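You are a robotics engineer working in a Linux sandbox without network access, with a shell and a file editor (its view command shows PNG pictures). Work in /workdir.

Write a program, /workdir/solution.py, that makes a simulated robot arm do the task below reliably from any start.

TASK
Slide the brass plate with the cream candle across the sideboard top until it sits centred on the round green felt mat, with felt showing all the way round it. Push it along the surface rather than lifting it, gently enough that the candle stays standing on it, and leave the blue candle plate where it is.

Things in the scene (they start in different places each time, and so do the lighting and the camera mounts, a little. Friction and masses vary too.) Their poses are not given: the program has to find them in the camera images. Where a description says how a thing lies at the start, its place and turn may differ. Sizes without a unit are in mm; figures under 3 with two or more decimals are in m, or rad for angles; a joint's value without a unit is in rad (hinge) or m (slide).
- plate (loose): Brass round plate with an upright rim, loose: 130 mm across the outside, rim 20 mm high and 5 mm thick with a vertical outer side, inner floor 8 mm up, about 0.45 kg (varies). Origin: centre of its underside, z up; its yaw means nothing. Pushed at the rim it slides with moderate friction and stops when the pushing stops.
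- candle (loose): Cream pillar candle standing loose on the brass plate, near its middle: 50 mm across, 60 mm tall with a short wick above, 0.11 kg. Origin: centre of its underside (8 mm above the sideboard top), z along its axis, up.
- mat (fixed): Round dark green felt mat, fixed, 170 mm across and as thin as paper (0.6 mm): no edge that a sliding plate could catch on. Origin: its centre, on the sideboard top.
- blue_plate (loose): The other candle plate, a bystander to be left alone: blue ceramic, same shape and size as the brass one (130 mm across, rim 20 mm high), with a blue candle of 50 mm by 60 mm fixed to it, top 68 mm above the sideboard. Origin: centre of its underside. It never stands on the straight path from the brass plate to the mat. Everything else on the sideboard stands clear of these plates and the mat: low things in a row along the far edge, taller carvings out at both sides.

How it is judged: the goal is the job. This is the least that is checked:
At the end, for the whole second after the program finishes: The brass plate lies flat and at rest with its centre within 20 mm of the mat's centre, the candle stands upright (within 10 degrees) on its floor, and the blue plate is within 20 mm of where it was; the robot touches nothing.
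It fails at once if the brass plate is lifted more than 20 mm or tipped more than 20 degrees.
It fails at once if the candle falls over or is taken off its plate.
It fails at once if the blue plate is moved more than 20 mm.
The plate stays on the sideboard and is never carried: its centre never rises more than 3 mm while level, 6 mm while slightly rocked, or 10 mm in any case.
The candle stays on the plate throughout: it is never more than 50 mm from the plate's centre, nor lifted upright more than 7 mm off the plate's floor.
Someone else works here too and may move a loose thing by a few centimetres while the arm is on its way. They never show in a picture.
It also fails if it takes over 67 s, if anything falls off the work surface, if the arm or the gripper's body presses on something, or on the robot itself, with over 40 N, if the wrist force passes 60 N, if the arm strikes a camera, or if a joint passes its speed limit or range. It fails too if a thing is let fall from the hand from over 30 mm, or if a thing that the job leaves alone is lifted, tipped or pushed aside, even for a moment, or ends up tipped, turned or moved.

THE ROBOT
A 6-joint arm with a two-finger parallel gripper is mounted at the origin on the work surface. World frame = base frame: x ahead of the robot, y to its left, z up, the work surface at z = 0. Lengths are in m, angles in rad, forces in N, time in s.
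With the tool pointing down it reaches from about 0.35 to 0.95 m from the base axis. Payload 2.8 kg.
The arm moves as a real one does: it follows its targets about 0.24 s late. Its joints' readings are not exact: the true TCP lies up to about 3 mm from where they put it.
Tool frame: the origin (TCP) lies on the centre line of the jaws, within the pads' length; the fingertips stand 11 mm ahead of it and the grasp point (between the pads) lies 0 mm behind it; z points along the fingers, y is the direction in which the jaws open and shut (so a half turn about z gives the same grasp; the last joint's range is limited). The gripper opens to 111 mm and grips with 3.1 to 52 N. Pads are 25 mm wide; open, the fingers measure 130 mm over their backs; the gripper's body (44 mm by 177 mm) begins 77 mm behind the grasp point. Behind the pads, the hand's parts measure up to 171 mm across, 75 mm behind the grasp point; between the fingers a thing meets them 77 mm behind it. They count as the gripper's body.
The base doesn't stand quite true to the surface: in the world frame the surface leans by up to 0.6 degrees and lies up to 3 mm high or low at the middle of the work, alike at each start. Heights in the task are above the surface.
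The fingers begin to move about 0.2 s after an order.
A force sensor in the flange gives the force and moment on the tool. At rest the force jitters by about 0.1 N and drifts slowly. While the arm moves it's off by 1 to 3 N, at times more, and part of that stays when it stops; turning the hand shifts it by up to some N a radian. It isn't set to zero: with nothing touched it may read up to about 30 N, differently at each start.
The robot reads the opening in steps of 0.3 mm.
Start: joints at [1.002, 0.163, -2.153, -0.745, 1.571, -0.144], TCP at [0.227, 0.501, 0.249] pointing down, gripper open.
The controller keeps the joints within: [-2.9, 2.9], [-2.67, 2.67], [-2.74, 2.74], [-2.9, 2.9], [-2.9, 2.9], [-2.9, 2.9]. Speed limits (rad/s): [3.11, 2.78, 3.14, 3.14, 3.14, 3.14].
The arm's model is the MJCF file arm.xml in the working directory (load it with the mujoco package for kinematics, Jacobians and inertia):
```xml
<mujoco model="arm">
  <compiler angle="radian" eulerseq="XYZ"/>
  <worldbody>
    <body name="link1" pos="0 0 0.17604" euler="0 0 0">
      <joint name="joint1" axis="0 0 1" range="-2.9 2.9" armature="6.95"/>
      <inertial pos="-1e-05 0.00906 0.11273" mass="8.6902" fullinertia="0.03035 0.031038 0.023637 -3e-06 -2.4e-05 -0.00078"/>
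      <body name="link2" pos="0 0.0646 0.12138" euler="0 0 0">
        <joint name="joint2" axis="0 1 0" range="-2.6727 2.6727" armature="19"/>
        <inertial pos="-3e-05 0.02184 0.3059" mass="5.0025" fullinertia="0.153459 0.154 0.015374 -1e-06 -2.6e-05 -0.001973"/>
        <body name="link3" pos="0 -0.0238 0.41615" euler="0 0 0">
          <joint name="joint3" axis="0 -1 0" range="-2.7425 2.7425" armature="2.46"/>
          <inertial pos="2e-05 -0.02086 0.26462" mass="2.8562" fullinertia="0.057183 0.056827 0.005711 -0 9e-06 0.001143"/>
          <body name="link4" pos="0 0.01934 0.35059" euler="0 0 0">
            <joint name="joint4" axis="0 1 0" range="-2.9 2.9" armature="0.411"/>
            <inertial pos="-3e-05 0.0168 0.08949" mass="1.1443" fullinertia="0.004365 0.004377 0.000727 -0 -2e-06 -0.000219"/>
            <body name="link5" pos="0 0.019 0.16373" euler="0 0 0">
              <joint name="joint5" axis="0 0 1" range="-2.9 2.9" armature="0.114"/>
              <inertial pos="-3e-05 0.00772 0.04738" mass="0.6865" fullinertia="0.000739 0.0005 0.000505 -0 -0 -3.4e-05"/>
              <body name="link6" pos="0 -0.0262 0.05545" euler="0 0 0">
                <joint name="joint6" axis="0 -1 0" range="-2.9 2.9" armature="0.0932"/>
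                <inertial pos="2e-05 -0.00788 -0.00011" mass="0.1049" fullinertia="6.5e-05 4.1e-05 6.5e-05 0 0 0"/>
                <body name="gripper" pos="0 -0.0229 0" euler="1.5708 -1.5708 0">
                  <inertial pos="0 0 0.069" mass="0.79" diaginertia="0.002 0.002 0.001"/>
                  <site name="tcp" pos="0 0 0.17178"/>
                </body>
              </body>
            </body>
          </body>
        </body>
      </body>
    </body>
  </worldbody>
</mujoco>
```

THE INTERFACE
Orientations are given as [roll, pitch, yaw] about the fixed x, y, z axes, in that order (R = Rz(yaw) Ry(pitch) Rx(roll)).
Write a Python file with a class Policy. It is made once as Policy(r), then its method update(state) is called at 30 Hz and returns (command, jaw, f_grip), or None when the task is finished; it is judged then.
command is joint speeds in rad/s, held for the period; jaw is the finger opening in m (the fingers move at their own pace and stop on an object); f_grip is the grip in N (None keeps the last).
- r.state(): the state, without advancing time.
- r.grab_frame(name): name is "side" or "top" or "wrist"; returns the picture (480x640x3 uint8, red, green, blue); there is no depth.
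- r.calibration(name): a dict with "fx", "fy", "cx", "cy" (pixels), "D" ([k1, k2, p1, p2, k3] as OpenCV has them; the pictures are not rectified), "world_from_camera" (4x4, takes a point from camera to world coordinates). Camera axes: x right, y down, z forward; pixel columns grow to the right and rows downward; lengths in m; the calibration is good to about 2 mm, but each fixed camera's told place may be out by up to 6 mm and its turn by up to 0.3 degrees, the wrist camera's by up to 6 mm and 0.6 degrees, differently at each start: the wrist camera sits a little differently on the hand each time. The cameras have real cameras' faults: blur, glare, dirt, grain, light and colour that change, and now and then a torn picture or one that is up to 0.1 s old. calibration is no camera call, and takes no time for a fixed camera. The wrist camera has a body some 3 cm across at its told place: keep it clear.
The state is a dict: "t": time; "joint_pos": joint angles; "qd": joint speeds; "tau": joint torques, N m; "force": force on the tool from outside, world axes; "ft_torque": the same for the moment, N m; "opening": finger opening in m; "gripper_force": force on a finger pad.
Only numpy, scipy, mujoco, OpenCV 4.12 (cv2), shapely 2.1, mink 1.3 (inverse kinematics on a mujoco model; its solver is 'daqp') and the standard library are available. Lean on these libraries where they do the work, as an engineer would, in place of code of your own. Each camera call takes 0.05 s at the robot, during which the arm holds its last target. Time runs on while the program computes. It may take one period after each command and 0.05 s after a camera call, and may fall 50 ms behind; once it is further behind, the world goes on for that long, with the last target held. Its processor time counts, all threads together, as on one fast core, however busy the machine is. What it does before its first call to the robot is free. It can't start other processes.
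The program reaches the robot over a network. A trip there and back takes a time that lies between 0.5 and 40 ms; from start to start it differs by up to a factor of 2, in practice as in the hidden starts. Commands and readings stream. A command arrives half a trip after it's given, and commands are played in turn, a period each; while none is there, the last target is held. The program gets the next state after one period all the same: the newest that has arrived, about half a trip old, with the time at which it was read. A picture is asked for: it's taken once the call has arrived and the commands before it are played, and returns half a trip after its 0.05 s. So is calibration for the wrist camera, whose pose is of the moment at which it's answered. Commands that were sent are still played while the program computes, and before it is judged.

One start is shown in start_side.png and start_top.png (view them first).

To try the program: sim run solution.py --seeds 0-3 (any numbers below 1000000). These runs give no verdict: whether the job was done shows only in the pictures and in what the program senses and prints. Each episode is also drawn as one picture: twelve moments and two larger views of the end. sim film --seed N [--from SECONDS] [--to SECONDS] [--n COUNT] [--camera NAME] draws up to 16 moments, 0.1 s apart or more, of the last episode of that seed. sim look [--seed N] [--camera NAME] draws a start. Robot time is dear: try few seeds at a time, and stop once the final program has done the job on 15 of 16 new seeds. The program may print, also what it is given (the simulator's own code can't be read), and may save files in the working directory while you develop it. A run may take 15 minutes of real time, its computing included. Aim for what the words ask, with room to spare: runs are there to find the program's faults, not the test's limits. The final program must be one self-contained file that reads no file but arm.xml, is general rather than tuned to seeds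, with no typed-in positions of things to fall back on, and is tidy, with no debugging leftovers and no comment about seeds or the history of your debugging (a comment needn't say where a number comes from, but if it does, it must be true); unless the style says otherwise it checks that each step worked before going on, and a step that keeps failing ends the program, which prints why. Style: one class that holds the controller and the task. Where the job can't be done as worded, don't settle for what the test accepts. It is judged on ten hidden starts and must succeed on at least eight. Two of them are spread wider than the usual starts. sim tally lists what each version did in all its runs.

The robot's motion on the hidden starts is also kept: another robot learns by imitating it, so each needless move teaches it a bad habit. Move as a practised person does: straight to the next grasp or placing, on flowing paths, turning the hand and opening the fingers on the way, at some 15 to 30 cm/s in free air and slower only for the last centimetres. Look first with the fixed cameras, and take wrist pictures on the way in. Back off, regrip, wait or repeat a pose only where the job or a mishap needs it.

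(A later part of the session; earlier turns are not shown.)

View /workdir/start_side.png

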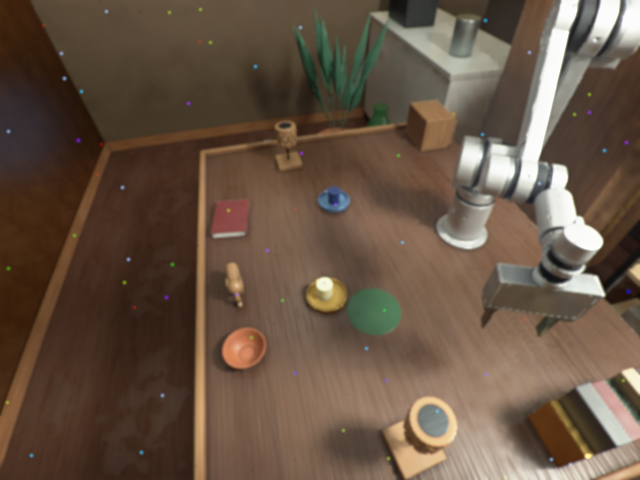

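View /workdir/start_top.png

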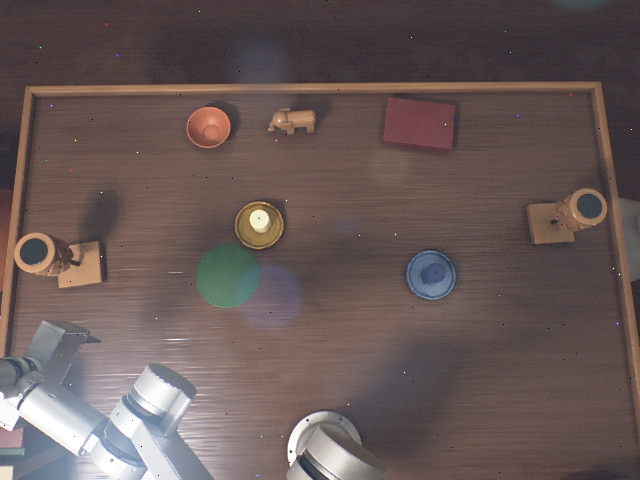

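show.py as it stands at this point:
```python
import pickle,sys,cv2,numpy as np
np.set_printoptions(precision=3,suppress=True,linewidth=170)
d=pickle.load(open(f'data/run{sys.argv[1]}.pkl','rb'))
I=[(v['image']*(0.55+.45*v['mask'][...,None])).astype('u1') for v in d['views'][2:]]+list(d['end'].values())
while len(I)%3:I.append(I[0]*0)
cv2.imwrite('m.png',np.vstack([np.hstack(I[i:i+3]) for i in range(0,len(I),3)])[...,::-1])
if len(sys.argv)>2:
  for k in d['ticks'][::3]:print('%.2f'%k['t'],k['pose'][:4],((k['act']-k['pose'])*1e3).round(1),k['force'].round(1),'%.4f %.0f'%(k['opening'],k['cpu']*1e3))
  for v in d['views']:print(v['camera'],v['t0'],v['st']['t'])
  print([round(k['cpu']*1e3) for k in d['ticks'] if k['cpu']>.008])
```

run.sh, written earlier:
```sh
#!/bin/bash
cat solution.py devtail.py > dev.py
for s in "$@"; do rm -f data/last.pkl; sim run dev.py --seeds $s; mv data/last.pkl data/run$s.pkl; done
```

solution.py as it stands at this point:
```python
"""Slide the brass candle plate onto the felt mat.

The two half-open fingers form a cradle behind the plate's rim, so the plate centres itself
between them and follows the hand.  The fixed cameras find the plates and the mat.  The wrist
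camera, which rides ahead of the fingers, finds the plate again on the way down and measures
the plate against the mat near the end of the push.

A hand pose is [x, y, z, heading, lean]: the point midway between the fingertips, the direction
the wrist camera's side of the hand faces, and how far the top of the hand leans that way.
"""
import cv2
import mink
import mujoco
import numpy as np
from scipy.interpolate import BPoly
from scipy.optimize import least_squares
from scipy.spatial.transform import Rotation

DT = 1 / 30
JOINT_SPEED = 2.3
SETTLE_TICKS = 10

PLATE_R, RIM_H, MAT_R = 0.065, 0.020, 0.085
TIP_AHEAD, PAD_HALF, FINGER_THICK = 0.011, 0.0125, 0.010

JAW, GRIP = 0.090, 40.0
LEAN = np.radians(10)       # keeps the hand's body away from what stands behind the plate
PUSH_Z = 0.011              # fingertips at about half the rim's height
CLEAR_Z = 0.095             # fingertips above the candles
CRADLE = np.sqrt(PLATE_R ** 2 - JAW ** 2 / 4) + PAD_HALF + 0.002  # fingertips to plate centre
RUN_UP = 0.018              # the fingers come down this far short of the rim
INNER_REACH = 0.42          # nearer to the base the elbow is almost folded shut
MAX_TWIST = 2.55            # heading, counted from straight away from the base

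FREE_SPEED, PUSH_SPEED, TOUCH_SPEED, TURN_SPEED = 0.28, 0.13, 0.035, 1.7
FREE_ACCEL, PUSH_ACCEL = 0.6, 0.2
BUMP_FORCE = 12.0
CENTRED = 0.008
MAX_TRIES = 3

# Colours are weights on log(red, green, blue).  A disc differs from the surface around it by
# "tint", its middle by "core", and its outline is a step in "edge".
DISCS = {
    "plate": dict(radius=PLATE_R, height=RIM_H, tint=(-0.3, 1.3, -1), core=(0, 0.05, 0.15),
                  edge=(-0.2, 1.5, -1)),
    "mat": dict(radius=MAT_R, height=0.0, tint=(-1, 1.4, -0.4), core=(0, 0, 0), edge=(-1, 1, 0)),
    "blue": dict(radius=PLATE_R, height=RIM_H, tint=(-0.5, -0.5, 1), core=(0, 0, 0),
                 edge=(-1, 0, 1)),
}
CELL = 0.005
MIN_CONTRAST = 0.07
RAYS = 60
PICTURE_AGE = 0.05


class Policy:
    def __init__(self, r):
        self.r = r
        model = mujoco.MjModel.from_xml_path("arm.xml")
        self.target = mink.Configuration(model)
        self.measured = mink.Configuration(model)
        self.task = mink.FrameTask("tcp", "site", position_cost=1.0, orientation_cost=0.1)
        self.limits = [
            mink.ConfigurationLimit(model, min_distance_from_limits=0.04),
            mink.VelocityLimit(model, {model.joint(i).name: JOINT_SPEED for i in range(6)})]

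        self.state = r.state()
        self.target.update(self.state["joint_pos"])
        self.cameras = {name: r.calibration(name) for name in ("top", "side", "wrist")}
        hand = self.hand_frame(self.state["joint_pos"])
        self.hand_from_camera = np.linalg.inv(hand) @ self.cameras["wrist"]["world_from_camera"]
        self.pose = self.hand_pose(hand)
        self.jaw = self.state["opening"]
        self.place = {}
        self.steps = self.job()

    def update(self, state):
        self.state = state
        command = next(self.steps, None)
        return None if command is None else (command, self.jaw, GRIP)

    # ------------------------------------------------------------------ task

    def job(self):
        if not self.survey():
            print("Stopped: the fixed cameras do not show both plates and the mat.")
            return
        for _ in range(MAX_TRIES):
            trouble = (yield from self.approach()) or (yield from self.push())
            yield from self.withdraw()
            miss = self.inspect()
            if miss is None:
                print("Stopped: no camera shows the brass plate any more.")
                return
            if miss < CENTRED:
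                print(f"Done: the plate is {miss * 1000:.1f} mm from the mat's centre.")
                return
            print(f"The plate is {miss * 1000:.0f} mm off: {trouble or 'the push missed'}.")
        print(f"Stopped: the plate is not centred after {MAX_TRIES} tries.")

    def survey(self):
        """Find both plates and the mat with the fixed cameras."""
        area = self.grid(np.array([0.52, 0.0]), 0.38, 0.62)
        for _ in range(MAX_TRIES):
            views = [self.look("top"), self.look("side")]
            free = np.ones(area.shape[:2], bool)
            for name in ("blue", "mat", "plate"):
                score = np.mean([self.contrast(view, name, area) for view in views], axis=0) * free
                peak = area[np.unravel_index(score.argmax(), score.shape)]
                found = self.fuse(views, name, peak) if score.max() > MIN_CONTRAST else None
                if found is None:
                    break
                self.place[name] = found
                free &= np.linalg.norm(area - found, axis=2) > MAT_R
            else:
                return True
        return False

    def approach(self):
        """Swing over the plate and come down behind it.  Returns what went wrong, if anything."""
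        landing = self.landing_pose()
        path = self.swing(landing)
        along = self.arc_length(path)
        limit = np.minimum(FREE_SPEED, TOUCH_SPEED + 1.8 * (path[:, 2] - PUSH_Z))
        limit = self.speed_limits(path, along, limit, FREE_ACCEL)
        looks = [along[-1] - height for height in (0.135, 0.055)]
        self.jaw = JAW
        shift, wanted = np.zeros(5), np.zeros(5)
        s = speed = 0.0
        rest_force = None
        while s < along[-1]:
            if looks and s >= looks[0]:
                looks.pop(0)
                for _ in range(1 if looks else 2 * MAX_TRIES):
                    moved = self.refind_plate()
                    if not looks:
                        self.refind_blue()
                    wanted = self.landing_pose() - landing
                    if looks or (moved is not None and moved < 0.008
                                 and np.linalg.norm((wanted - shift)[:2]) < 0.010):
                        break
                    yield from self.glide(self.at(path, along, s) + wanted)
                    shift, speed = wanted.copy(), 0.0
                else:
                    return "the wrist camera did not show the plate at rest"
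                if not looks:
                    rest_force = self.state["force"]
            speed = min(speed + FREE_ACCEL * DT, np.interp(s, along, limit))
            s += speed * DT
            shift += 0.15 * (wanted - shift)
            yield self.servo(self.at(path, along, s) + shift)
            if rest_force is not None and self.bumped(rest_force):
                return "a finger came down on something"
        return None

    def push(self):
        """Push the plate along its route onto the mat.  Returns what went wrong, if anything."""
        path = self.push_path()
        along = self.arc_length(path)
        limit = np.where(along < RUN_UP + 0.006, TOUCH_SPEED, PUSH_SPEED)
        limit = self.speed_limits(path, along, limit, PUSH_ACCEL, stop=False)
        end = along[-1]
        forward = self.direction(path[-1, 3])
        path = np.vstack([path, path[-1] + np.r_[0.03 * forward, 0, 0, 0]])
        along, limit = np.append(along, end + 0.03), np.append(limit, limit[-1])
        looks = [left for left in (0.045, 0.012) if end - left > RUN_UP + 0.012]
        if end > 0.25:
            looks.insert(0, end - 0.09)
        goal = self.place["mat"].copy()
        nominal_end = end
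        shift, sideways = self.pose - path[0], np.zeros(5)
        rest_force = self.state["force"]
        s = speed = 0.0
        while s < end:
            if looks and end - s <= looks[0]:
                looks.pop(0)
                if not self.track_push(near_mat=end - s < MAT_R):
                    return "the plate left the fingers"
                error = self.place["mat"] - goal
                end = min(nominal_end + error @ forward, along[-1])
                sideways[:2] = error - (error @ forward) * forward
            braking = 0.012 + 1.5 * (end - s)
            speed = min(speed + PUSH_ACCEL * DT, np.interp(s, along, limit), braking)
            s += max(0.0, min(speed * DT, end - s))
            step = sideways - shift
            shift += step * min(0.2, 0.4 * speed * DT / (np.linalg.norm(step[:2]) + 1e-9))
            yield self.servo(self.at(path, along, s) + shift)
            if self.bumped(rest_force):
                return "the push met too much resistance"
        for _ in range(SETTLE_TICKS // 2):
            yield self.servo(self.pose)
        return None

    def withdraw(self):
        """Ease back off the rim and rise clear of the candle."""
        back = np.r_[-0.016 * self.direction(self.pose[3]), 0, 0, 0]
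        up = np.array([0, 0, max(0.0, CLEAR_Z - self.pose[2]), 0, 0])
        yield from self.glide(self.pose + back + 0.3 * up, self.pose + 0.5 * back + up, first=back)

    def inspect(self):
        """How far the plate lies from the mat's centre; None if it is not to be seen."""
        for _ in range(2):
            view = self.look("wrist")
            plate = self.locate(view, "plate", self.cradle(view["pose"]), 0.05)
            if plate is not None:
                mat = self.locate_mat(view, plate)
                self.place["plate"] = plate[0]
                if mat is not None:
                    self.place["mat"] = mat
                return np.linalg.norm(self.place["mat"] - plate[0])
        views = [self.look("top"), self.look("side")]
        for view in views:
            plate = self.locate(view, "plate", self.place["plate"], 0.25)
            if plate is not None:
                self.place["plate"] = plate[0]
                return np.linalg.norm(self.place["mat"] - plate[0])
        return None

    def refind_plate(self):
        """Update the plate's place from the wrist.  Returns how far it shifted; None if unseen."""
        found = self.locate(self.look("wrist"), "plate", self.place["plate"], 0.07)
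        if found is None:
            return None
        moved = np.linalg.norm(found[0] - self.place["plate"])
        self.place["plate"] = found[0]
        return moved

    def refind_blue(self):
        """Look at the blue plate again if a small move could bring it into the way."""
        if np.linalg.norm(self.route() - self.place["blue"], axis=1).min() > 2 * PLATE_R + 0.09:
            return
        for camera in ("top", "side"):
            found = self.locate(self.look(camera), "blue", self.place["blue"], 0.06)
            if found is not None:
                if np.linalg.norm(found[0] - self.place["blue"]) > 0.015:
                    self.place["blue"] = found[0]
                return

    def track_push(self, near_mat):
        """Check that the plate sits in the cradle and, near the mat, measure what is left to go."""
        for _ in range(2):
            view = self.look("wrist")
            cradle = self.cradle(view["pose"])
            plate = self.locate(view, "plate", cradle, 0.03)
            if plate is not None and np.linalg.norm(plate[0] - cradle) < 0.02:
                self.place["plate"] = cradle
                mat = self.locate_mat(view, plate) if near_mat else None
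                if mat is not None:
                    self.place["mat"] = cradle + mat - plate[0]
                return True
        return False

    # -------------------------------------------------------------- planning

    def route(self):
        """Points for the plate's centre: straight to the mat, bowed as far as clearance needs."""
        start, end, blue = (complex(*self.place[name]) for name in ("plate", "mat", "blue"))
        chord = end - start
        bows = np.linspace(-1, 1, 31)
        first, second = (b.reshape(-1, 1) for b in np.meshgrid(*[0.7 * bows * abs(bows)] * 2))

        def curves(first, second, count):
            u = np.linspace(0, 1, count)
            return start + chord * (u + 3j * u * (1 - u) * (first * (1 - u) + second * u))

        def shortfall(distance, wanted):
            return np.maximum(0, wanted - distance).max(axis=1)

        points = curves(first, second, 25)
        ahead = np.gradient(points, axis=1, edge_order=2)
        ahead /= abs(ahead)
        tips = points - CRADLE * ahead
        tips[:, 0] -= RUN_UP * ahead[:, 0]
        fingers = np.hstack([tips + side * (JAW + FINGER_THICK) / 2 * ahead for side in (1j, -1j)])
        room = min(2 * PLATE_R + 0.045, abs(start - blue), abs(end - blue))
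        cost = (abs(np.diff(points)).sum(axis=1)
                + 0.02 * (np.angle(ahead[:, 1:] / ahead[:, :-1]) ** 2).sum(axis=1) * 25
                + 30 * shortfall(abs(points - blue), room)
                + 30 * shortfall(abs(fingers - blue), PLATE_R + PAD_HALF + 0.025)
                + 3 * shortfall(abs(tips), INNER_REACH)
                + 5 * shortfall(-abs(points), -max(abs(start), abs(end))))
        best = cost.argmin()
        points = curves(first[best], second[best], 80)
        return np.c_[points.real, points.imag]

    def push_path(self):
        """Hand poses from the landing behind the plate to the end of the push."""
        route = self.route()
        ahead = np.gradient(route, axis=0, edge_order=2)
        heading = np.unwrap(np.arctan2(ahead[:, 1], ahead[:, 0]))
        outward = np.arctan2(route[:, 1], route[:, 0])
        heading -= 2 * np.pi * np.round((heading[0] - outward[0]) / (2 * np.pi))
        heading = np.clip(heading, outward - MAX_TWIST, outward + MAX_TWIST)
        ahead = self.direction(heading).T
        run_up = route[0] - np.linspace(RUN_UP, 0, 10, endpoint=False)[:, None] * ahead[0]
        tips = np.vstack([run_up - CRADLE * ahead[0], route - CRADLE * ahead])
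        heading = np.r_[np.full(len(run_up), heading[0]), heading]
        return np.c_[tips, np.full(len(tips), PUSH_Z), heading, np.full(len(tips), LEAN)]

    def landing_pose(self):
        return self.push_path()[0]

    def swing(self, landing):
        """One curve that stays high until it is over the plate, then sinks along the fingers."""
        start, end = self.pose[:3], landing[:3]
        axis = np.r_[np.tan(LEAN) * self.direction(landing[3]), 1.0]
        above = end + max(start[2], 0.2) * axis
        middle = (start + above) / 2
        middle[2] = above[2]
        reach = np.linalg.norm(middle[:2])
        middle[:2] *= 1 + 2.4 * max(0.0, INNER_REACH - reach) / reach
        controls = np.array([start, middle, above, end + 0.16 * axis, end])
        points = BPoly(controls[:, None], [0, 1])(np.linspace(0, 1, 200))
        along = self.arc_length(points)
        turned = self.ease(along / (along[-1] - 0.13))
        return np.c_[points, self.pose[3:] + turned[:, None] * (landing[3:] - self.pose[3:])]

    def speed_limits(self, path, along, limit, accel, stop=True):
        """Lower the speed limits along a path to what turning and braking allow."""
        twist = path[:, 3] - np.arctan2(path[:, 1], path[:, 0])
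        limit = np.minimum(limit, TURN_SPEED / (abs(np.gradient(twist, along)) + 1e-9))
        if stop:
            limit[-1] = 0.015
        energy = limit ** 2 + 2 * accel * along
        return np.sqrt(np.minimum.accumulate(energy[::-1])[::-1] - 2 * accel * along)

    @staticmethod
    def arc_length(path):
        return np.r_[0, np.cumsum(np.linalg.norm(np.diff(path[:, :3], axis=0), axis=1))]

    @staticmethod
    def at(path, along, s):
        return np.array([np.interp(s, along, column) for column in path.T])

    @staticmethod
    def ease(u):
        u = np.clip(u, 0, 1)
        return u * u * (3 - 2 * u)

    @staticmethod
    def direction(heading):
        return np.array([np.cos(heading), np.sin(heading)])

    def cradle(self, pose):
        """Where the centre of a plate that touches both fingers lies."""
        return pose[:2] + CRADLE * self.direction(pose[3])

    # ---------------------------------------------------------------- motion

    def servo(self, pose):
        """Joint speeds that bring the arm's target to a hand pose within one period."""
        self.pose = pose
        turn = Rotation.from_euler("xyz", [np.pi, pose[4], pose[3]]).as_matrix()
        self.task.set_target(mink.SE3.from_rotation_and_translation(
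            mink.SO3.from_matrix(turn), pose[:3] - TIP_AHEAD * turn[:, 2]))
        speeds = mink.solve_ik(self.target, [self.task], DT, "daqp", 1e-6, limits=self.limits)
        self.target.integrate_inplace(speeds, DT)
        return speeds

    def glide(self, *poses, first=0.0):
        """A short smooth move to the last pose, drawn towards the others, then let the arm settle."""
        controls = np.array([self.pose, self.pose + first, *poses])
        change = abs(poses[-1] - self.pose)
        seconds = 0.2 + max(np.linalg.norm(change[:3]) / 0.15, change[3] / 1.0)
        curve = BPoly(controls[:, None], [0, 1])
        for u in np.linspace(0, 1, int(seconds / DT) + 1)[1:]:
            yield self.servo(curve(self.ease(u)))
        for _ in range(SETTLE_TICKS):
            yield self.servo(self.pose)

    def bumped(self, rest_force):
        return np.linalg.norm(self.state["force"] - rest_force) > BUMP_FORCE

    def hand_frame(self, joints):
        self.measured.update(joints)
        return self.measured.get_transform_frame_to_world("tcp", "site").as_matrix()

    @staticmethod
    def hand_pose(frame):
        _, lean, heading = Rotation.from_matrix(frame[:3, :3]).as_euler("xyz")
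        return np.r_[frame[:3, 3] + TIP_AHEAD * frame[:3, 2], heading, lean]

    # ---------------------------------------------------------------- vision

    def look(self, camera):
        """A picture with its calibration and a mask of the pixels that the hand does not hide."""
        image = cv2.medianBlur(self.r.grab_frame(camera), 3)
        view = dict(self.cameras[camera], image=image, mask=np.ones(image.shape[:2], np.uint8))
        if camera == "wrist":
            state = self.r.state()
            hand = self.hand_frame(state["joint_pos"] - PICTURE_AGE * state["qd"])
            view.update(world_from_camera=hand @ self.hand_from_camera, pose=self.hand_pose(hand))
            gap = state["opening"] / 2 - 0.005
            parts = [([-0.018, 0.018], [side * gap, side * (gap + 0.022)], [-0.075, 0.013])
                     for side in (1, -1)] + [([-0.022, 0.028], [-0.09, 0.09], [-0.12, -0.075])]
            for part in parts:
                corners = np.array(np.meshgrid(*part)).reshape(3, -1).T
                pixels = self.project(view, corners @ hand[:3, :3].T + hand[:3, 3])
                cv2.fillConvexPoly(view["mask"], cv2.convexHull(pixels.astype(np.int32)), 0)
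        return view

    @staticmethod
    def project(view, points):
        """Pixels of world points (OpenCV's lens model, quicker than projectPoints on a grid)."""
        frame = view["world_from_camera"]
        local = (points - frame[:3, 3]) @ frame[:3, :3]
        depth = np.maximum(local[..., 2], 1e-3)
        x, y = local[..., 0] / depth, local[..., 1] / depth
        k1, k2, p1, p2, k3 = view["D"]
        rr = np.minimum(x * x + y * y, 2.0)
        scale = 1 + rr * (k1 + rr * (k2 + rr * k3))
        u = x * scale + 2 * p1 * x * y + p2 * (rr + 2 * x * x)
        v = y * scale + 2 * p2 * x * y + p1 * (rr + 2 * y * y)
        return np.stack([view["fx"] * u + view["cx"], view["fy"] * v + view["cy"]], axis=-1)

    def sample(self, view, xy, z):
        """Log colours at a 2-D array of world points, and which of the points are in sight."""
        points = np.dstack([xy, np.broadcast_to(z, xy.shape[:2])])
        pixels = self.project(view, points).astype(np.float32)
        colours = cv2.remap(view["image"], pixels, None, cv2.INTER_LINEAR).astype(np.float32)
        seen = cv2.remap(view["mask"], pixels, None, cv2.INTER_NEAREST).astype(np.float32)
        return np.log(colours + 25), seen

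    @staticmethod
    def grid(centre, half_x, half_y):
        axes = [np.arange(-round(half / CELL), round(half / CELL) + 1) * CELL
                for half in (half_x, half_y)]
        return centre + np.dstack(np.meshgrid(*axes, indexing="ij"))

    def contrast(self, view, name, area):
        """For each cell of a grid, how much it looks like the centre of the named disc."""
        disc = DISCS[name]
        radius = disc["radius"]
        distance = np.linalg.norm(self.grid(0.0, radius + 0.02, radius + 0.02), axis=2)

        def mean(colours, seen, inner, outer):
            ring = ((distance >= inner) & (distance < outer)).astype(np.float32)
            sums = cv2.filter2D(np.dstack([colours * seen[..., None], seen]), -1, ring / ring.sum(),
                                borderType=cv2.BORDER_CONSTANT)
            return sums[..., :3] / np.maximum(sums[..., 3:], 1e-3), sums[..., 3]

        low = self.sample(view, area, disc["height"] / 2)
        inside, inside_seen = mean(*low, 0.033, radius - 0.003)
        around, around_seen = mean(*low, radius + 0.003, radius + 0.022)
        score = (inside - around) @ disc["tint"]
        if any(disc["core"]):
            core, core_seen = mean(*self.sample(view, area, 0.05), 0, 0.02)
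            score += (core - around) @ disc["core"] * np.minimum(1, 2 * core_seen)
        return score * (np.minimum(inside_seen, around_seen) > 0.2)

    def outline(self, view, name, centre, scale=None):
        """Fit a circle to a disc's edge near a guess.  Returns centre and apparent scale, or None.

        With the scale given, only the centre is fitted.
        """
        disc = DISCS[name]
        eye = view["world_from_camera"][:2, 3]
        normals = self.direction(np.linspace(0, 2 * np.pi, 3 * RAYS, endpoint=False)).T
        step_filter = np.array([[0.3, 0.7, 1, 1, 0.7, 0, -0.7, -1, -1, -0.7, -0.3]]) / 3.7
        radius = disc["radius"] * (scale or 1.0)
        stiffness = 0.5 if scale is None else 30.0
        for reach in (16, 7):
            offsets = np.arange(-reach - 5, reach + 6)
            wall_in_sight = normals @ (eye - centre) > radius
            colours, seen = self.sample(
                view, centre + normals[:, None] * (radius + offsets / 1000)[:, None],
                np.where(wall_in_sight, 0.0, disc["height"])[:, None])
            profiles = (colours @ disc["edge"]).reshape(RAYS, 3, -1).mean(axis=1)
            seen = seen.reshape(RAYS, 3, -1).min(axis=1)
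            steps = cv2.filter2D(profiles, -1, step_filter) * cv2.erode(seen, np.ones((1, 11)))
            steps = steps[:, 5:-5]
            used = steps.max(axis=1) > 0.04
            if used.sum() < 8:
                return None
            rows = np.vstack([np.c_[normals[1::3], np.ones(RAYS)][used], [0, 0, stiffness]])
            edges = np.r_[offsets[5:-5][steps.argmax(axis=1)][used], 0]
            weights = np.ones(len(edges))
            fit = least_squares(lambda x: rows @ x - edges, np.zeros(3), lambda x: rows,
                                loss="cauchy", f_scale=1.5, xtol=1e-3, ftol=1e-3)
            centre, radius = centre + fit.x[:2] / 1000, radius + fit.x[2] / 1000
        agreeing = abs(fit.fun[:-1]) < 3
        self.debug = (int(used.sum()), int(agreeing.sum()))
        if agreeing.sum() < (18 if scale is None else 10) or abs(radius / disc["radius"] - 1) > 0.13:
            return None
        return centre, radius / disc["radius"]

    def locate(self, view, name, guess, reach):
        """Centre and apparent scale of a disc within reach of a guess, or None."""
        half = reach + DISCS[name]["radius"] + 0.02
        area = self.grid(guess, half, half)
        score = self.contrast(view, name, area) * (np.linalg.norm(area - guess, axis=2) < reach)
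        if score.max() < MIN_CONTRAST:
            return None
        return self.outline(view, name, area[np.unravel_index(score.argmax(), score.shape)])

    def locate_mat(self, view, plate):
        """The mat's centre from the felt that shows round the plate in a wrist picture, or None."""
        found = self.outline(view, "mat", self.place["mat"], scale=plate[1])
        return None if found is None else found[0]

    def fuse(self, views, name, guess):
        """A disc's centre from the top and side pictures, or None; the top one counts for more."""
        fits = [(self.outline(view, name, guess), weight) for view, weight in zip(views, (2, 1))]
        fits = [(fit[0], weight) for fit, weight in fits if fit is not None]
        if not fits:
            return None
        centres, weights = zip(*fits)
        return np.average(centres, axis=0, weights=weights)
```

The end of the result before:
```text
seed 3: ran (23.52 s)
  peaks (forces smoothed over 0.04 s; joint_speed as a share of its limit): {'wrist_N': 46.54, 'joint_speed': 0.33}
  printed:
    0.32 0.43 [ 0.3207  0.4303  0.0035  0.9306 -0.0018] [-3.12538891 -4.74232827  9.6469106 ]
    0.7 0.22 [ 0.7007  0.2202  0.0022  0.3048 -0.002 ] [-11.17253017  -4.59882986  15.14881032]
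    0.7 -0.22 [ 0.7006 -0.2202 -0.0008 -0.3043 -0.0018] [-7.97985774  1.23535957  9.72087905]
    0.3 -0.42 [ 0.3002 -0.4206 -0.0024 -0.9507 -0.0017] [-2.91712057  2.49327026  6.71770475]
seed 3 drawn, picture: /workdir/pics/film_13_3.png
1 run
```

```bash
cd /workdir; python - <<'E'
s=open('solution.py').read()
def rep(a,b):
    global s
    assert s.count(a)==1,a
    s=s.replace(a,b)
rep("JAW, GRIP = 0.090, 40.0","JAW, GRIP = 0.080, 40.0")
rep("CLEAR_Z = 0.095 ","SURFACE_SLOPE = 0.007       # rise of the surface along y, measured by touching it\nCLEAR_Z = 0.095 ")
rep("MAX_TWIST = 2.55            # heading, counted from straight away from the base","ARM_OFFSET = 0.079          # the tool lies this far to the left of the first joint's plane\nMAX_TWIST = 2.7             # turn of the last joint that the heading may ask for")
rep("CENTRED = 0.008","CENTRED = 0.010")
rep("""        outward = np.arctan2(route[:, 1], route[:, 0])
""","""        outward = np.arctan2(route[:, 1], route[:, 0]) - ARM_OFFSET / np.linalg.norm(route, axis=1)
""")
rep("np.c_[tips, np.full(len(tips), PUSH_Z), heading,","np.c_[tips, PUSH_Z + SURFACE_SLOPE * tips[:, 1], heading,")
rep("(path[:, 2] - PUSH_Z))","(path[:, 2] - landing[2]))")
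rep("(0.045, 0.012) if end - left > RUN_UP + 0.012]","(0.028, 0.010) if end - left > RUN_UP + 0.015]")
rep("""        found = self.locate(self.look("wrist"), "plate", self.place["plate"], 0.07)
        if found is None:
            return None
""","""        view = self.look("wrist")
        found = self.locate(view, "plate", self.place["plate"], 0.07)
        if found is None:
            return None
        if np.linalg.norm(found[0] - self.place["mat"]) < PLATE_R:
            self.refind_mat(view, found)
""")
rep("""                mat = self.locate_mat(view, plate)
                self.place["plate"] = plate[0]
                if mat is not None:
                    self.place["mat"] = mat
""","""                self.place["plate"] = plate[0]
                self.refind_mat(view, plate)
""")
rep("""                self.place["plate"] = cradle
                mat = self.locate_mat(view, plate) if near_mat else None
                if mat is not None:
                    self.place["mat"] = cradle + mat - plate[0]
                return True
""","""                self.place["plate"] = cradle
                error = cradle - plate[0]
                if near_mat and self.refind_mat(view, plate):
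                    self.place["mat"] += error
                    # The cradle fixes the plate to the hand, so the error is the camera mount's.
                    self.hand_from_camera[:3, 3] += np.r_[error, 0] @ view["hand"][:3, :3]
                return True
""")
rep('''    def locate_mat(self, view, plate):
        """The mat's centre from the felt that shows round the plate in a wrist picture, or None."""
        found = self.outline(view, "mat", self.place["mat"], scale=plate[1])
        return None if found is None else found[0]

''','')
rep('''    def refind_blue(self):''','''    def refind_mat(self, view, plate):
        """Update the mat's place from the felt that shows round the plate, if enough of it does."""
        found = self.outline(view, "mat", self.place["mat"], scale=plate[1])
        if found is not None:
            self.place["mat"] = found[0]
        return found is not None

    def refind_blue(self):''')
rep("view.update(world_from_camera=hand @ self.hand_from_camera, pose=self.hand_pose(hand))","view.update(world_from_camera=hand @ self.hand_from_camera, hand=hand,\n                        pose=self.hand_pose(hand))")
rep("            weights = np.ones(len(edges))\n","")
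open('solution.py','w').write(s)
E
python t5.py; ./run.sh 7 122 11 9
```

```text
seed tA tP vmax amax q3 q6 ikerr blue end lowoff 0.0017978010000021527
[13.     2.5    3.2    0.646  4.469  2.153  1.147  0.108  0.159  0.    10.795]
[116.5     3.716   5.212   1.314   7.816   2.455   2.082   0.243   0.284   0.     13.911]
[220.      5.033   7.3     1.975  28.995   2.703   2.738   3.181   0.549   0.     18.519]
[220.  92.  50. 195. 195.  54. 164. 195. 135. 111. 156.]
[ 13.  34.  17. 108. 110. 131. 176. 108. 164.  13. 136.]
seed 7: ran (10.94 s, 0.17 s of it while the program computed)
  peaks (forces smoothed over 0.04 s; joint_speed as a share of its limit): {'wrist_N': 3.04, 'joint_speed': 0.51}
  printed:
    {'blue': array([ 0.4386, -0.2851]), 'mat': array([0.6446, 0.0354]), 'plate': array([0.4462, 0.3953])}
    t=1.81 plate z=0.202 (array([1.3, 3.3]), 1.014) (51, 50) ('rel cradle', array([ 3.9, -5.9]))
    t=2.27 plate z=0.108 (array([1.2, 1.2]), 1.005) (46, 46) ('rel cradle', array([-0.2, -2.8]))
    t=4.54 plate z=0.014 (array([ 21.5, -37.4]), 1.013) (36, 34) ('rel cradle', array([-4.3,  0.6]))
    t=7.17 plate z=0.016 (array([ 152.7, -279.9]), 1.0) (36, 34) ('rel cradle', array([-4.7,  0.6]))
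    t=7.17 mat z=0.016 (array([-0.1,  8.6]), 1.0) (23, 17) ('rel cradle', array([35.1,  1.9]))
    t=7.62 plate z=0.012 (array([ 11.7, -19.3]), 0.991) (37, 34) ('rel cradle', array([-0.2,  0.3]))
    t=7.62 mat z=0.012 (array([-1.1,  1.3]), 0.991) (32, 24) ('rel cradle', array([15.3,  0.1]))
    t=9.39 plate z=0.091 (array([  7.7, -14.4]), 1.001) (43, 43) ('rel cradle', array([10.2,  1. ]))
    t=9.39 mat z=0.091 (array([ 3.2, -4.9]), 1.001) (39, 39) ('rel cradle', array([15.2,  1.4]))
    Done: the plate is 5.0 mm from the mat's centre.
seed 7 drawn, picture: /workdir/pics/film_14_7.png
1 run
seed 122: ran (13.24 s, 0.17 s of it while the program computed)
  peaks (forces smoothed over 0.04 s; joint_speed as a share of its limit): {'wrist_N': 4.12, 'joint_speed': 0.55}
  printed:
    {'blue': array([0.5924, 0.0509]), 'mat': array([ 0.4227, -0.2576]), 'plate': array([0.5646, 0.21  ])}
    t=2.61 plate z=0.195 (array([6.3, 7.6]), 0.996) (60, 60) ('rel cradle', array([-28.2,  38.2]))
    t=3.08 plate z=0.108 (array([-0.1,  1.5]), 0.982) (50, 49) ('rel cradle', array([-5.9,  2.5]))
    t=3.08 blue fixed (array([-1.9,  2.1]), 0.98) (60, 57) 
    t=5.30 plate z=0.013 (array([-41. ,  -9.1]), 0.984) (36, 36) ('rel cradle', array([-4.5, -3.4]))
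    t=9.30 plate z=0.012 (array([ -88.5, -423.7]), 0.961) (38, 36) ('rel cradle', array([-5.3, -2.2]))
    t=9.30 mat z=0.012 (array([ 8.4, 10.8]), 0.961) (27, 17) ('rel cradle', array([23.8, -1.2]))
    t=9.63 plate z=0.011 (array([ -4.7, -14.3]), 0.963) (38, 36) ('rel cradle', array([ 0.4, -0.3]))
    t=9.63 mat z=0.011 (array([-1.3, -7.2]), 0.963) (35, 24) ('rel cradle', array([21.3,  3.8]))
    t=11.69 plate z=0.095 (array([ -5. , -20.6]), 0.973) (47, 40) ('rel cradle', array([ 9.3, -3.3]))
    t=11.69 mat z=0.095 (array([-0.8,  3.6]), 0.973) (41, 41) ('rel cradle', array([ 7. , -6.2]))
    Done: the plate is 3.7 mm from the mat's centre.
seed 122 drawn, picture: /workdir/pics/film_15_122.png
1 run
seed 11: ran (11.07 s, 0.19 s of it while the program computed)
  peaks (forces smoothed over 0.04 s; joint_speed as a share of its limit): {'wrist_N': 4.28, 'joint_speed': 0.36}
  printed:
    {'blue': array([ 0.3899, -0.2897]), 'mat': array([0.4215, 0.2787]), 'plate': array([0.5844, 0.0438])}
    t=2.89 plate z=0.184 (array([10.3, -0.1]), 0.995) (60, 60) ('rel cradle', array([-71.6, -12.1]))
    t=3.36 plate z=0.104 (array([-1.6,  0.5]), 0.991) (50, 49) ('rel cradle', array([-5.9, -4.3]))
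    t=5.59 plate z=0.012 (array([-19. ,  30.9]), 0.992) (36, 35) ('rel cradle', array([-7.6, -2.4]))
    t=7.28 plate z=0.013 (array([-112.6,  158.6]), 0.999) (36, 35) ('rel cradle', array([-8. , -2.6]))
    t=7.28 mat z=0.013 (array([10.7, -3.3]), 0.999) (21, 15) ('rel cradle', array([35.2, -6. ]))
    t=7.78 plate z=0.014 (array([-11.6,  21.6]), 0.998) (39, 38) ('rel cradle', array([-0.3, -0.1]))
    t=7.78 mat z=0.014 (array([ 2.4, -1.9]), 0.998) (33, 21) ('rel cradle', array([15.7, -0.8]))
    t=9.51 plate z=0.095 (array([-8.7, 13.2]), 1.001) (45, 36) ('rel cradle', array([10.3,  2.7]))
    t=9.51 mat z=0.095 (array([-3.4,  4.2]), 1.002) (40, 39) ('rel cradle', array([15.9,  3. ]))
    Done: the plate is 5.6 mm from the mat's centre.
seed 11 drawn, picture: /workdir/pics/film_16_11.png
1 run
seed 9: stopped at 15.32 s: the arm or the gripper's body pressed on something with over 40 N (gripper body/arm wrist3 on table_c0) (15.32 s, 0.17 s of it while the program computed)
  peaks (forces smoothed over 0.04 s; joint_speed as a share of its limit): {'wrist_N': 57.58, 'joint_speed': 0.8}
  printed:
    {'blue': array([0.4834, 0.2687]), 'mat': array([ 0.4575, -0.2556]), 'plate': array([ 0.7177, -0.0971])}
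    t=3.36 plate z=0.182 (array([-6.6, -0.4]), 1.004) (60, 60) ('rel cradle', array([-13.2,  53.8]))
    t=3.82 plate z=0.102 (array([-0.3,  0.9]), 0.998) (45, 45) ('rel cradle', array([2.1, 5.1]))
    t=6.01 plate z=0.011 (array([-37.6, -18.8]), 1.005) (34, 34) ('rel cradle', array([-2.3, -4.7]))
    t=7.80 plate z=0.010 (array([-180.6, -108. ]), 0.994) (34, 34) ('rel cradle', array([-2.5, -4.7]))
    t=7.80 mat z=0.010 (array([-1.2, -1.4]), 0.994) (21, 11) ('rel cradle', array([43.7, -0.2]))
    t=8.36 plate z=0.010 (array([-21.9, -18.3]), 0.995) (34, 34) ('rel cradle', array([0.1, 0. ]))
    t=8.36 mat z=0.010 (array([-2.3, -2.2]), 0.996) (32, 23) ('rel cradle', array([21.1,  1.3]))
    t=10.32 plate z=0.096 (array([ -3.9, -15.2]), 0.949) (47, 24) ('rel cradle', array([1.2, 7.3]))
    t=10.32 mat z=0.096 (array([1.4, 1.4]), 0.949) (39, 25) ('rel cradle', array([ 8.9, -2.6]))
    The plate is 13 mm off: the push missed.
    t=11.14 plate z=0.169 (array([-13.1, -13.9]), 0.986) (54, 27) ('rel cradle', array([-1.8, 20.9]))
    t=11.14 mat z=0.169 (array([-5.4, -1.1]), 0.986) (44, 39) ('rel cradle', array([0.8, 3.5]))
    t=11.60 plate z=0.099 (array([-24.9,   2.6]), 0.962) (50, 30) ('rel cradle', array([ -9.3, -48.9]))
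    t=11.60 mat z=0.099 (array([-10.6,  -4.4]), 0.963) (48, 27) ('rel cradle', array([-21.7, -56.5]))
    t=12.96 plate z=0.066 (array([37. , 23.8]), 0.95) (43, 28) ('rel cradle', array([ -47.4, -140.8]))
    t=12.96 mat z=0.066 (array([3. , 4.2]), 0.95) (52, 32) ('rel cradle', array([ -44.7, -115.4]))
seed 9 drawn, picture: /workdir/pics/film_17_9.png
1 run
mv: cannot stat 'data/last.pkl': No such file or directory
```

View /workdir/pics/film_17_9.png

```bash
cd /workdir; python - <<'E'
import pickle,cv2,numpy as np
I=[]
for s in (7,122,11):
    d=pickle.load(open(f'data/run{s}.pkl','rb'));w=[v['image'] for v in d['views'] if v['camera']=='wrist'];I.append(np.hstack([w[1],w[-2],w[-1]]))
cv2.imwrite('m.png',np.vstack(I)[...,::-1])
E
python show.py 122 v >/tmp/o; python - <<'E'
import pickle,cv2,numpy as np
I=[]
for s in (7,122,11):
    d=pickle.load(open(f'/workdir/data/run{s}.pkl','rb'));w=[v['image'] for v in d['views'] if v['camera']=='wrist'];I.append(np.hstack([w[1],w[-2],w[-1]]))
cv2.imwrite('/workdir/m.png',np.vstack(I)[...,::-1])
E
awk 'NR%2==0' /tmp/o
```

View /workdir/m.png

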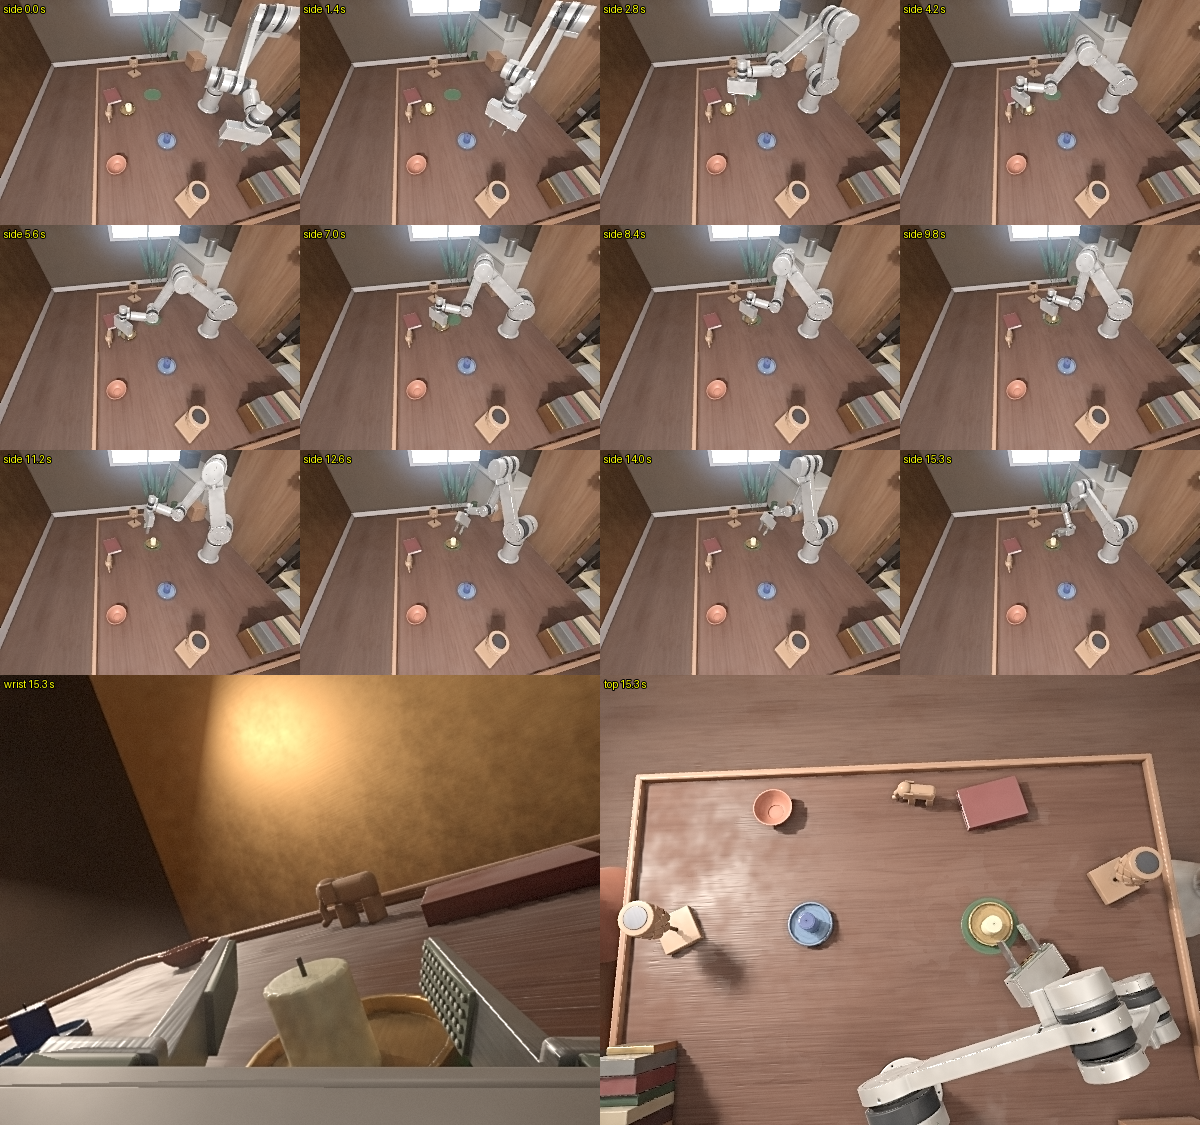

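```text
0.41 [0.232 0.497 0.238 1.144] [-5.4  3.9 -0.4  2.2 -0.1] [-1.3  6.2 -1.9] 0.1110 1
0.61 [0.256 0.479 0.24  1.088] [-27.4  20.2  -1.9  59.3  -2.8] [-2.   6.1 -1.7] 0.1043 0
0.81 [0.299 0.449 0.242 0.831] [-48.3  39.4   0.  272.9 -21.2] [-1.9  7.6 -0.8] 0.0824 0
1.01 [0.342 0.418 0.243 0.403] [-56.5  44.1   0.4 505.5 -31.1] [-1.1  5.9 -1.8] 0.0801 0
1.21 [ 0.377  0.394  0.243 -0.021] [-51.3  36.   -1.6 569.5 -27.6] [-1.6  5.8 -0.8] 0.0801 0
1.41 [ 0.408  0.372  0.242 -0.431] [-44.6  31.5   3.8 568.5 -35.1] [-2.3  5.8 -0.6] 0.0801 0
1.61 [ 0.438  0.351  0.239 -0.834] [-42.2  28.6   6.3 560.4 -34.3] [-3.3  4.6 -3.1] 0.0801 0
1.81 [ 0.468  0.331  0.235 -1.234] [-43.5  26.9   6.7 553.7 -30. ] [-4.2  5.4 -2.1] 0.0801 1
2.01 [ 0.501  0.31   0.228 -1.632] [-43.5  28.6  12.9 550.8 -31.3] [-4.6  5.3 -1.5] 0.0801 0
2.21 [ 0.538  0.286  0.213 -2.029] [-46.1  31.7  24.1 550.2 -28.8] [-4.8  5.4 -1.8] 0.0801 0
2.41 [ 0.578  0.264  0.182 -2.363] [-51.2  32.4  43.3 486.9 -18.6] [-5.5  6.5 -2.1] 0.0801 0
2.61 [ 0.606  0.256  0.135 -2.473] [-44.4  17.4  61.7 249.3 -12.2] [-4.2  6.2 -1.5] 0.0801 18
2.88 [ 0.621  0.26   0.093 -2.468] [-24.1  -2.6  55.4  33.8  -4.7] [-4.7  6.7 -1.1] 0.0801 0
3.08 [ 0.628  0.264  0.063 -2.466] [-13.4  -5.7  49.2   4.5  -0.8] [-4.2  6.8 -2. ] 0.0801 29
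3.40 [ 0.632  0.268  0.041 -2.464] [-4.2 -6.3 29.1 -4.4  1.1] [-5.2  7.8 -1.2] 0.0801 1
3.60 [ 0.634  0.27   0.027 -2.463] [-1.1 -7.  24.3 -6.9  2.4] [-5.   7.3 -1.6] 0.0801 0
3.80 [ 0.635  0.271  0.017 -2.463] [-1.6 -3.7 15.9 -2.9 -0.3] [-5.2  7.3 -1.8] 0.0801 0
4.00 [ 0.635  0.271  0.013 -2.463] [ 0.  -0.8  8.5 -0.5  1.2] [-5.   7.3 -1.8] 0.0801 0
4.20 [ 0.631  0.267  0.013 -2.463] [ 5.   3.8  2.1 -0.1  0.9] [-5.1  7.3 -2.3] 0.0801 0
4.40 [ 0.625  0.263  0.013 -2.463] [10.4  8.2  3.2  0.5  7.8] [-4.7  7.6 -1.7] 0.0801 0
4.60 [ 0.619  0.26   0.013 -2.463] [ 7.4  8.8 -1.3  5.2 -0.6] [-4.3  7.5 -2.5] 0.0801 0
4.80 [ 0.605  0.256  0.013 -2.464] [14.5  6.4 -2.1  3.  -2.5] [-4.6  7.6 -2.2] 0.0801 0
5.00 [ 0.585  0.248  0.013 -2.468] [25.3  8.8  0.3  4.5  0.7] [-3.2  7.4 -2.9] 0.0801 0
5.20 [ 0.561  0.237  0.013 -2.476] [31.  13.3  0.5  9.9  1.3] [-3.7  8.1 -1.3] 0.0801 0
5.47 [ 0.539  0.224  0.013 -2.49 ] [25.  14.3  0.5 15.9  1. ] [-4.4  8.  -2.3] 0.0801 1
5.67 [ 0.516  0.212  0.012 -2.426] [ 30.2  15.9   0.6 -57.7   1.7] [-2.8  8.9 -2.1] 0.0801 1
5.87 [ 0.492  0.203  0.012 -2.263] [  33.    13.7    0.3 -181.3    1.6] [-4.3  8.4 -2.7] 0.0801 0
6.07 [ 0.469  0.19   0.012 -2.084] [  32.2   16.2    0.3 -229.9    0.7] [-3.5  8.1 -1.7] 0.0801 0
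6.27 [ 0.449  0.174  0.012 -1.907] [  29.2   20.9    0.3 -240.7   -0.2] [-4.9  8.1 -1.7] 0.0801 1
6.47 [ 0.433  0.154  0.012 -1.747] [  24.2   26.2    0.3 -225.5   -1. ] [-3.6  7.6 -2.4] 0.0801 2
6.67 [ 0.422  0.13   0.012 -1.616] [  17.9   30.7    0.4 -192.3   -1.3] [-4.5  6.6 -1.4] 0.0801 0
6.87 [ 0.415  0.105  0.012 -1.517] [  12.1   33.8    1.1 -150.7   -1. ] [-6.1  7.7 -3.2] 0.0801 1
7.07 [ 0.413  0.079  0.012 -1.447] [   7.9   35.3    2.8 -109.    -1.6] [-3.9  7.  -3.5] 0.0801 0
7.27 [ 0.414  0.053  0.011 -1.402] [  3.2  36.1   2.8 -72.8  -0.8] [-5.1  6.8 -2.8] 0.0801 1
7.47 [ 0.417  0.027  0.011 -1.378] [ -0.3  36.6   2.9 -41.8   0.6] [-4.3  6.4 -3.1] 0.0801 0
7.67 [ 0.422  0.002  0.011 -1.373] [ -6.2  37.1   2.4 -15.4   2.3] [-4.7  6.2  0.8] 0.0801 1
7.87 [ 0.428 -0.023  0.011 -1.388] [-9.  37.2  2.1 10.5  2.8] [-5.   7.5  1.5] 0.0801 0
8.07 [ 0.435 -0.049  0.011 -1.422] [-8.7 35.6  1.2 37.2  0.7] [-5.8  7.1  0.6] 0.0801 0
8.27 [ 0.441 -0.074  0.01  -1.478] [-8.5 34.6  0.8 66.7 -0.3] [-5.6  7.   1.2] 0.0801 1
8.47 [ 0.448 -0.099  0.01  -1.563] [ -8.5  34.2   0.7 105.1  -0.7] [-5.1  8.2  1.9] 0.0801 0
8.67 [ 0.455 -0.124  0.01  -1.678] [ -8.2  33.7   0.7 143.7  -2.7] [-5.5  8.2 -0.1] 0.0801 0
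8.87 [ 0.459 -0.147  0.01  -1.809] [ -5.7  30.8   2.5 170.6  -5.4] [-4.7  7.1 -3.1] 0.0801 1
9.07 [ 0.462 -0.164  0.01  -1.92 ] [ -2.   23.6   4.4 159.1  -6.5] [-4.   6.6 -1.9] 0.0801 0
9.27 [ 0.463 -0.177  0.01  -2.006] [ -1.1  18.    2.9 129.5  -3.5] [-4.   8.   1.1] 0.0801 0
9.53 [ 0.465 -0.185  0.01  -2.054] [-1.9 10.   2.2 67.8 -2.1] [-5.   8.4 -0.2] 0.0801 1
9.79 [ 0.467 -0.193  0.01  -2.097] [-1.6  8.4  0.6 51.1 -0.7] [-4.6  8.4  1.4] 0.0801 0
9.99 [ 0.468 -0.199  0.01  -2.133] [-1.2  8.3  0.5 49.8 -0.4] [-4.6  8.6  1.1] 0.0801 0
10.19 [ 0.468 -0.203  0.01  -2.159] [-0.   6.   0.5 39.4 -0.2] [-4.4  8.9  0.8] 0.0801 0
10.39 [ 0.468 -0.206  0.01  -2.175] [ 0.6  3.8  0.4 27.1 -0.1] [-4.6  8.5  0.4] 0.0801 0
10.59 [ 0.468 -0.205  0.01  -2.175] [ 0.4  0.5  0.4  7.8 -0.1] [-4.2  8.8  0.6] 0.0801 0
10.79 [ 0.472 -0.199  0.013 -2.175] [-4.2 -6.9 -3.4  0.9 -0.1] [-4.7  8.6  0.1] 0.0801 2
10.99 [ 0.475 -0.195  0.039 -2.175] [ -5.7  -9.7 -28.1  -7.5  -0.3] [-5.1  6.  -1.9] 0.0801 0
11.19 [ 0.473 -0.198  0.081 -2.175] [  1.8  -1.9 -52.8  -3.3  -0.3] [-4.1  7.6 -2.7] 0.0801 2
11.39 [ 0.472 -0.199  0.095 -2.175] [  6.3  -2.2 -27.7  -1.2  -0.5] [-4.9  7.2 -2.3] 0.0801 0
11.59 [ 0.472 -0.199  0.095 -2.175] [ 7.2 -2.8 -0.9  3.  -0.8] [-4.4  6.  -1.6] 0.0801 1
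top 0.0083 0.075
wrist 2.6083 2.675
top 3.1417 3.2
wrist 9.3 9.3667
wrist 11.6917 11.7583
```

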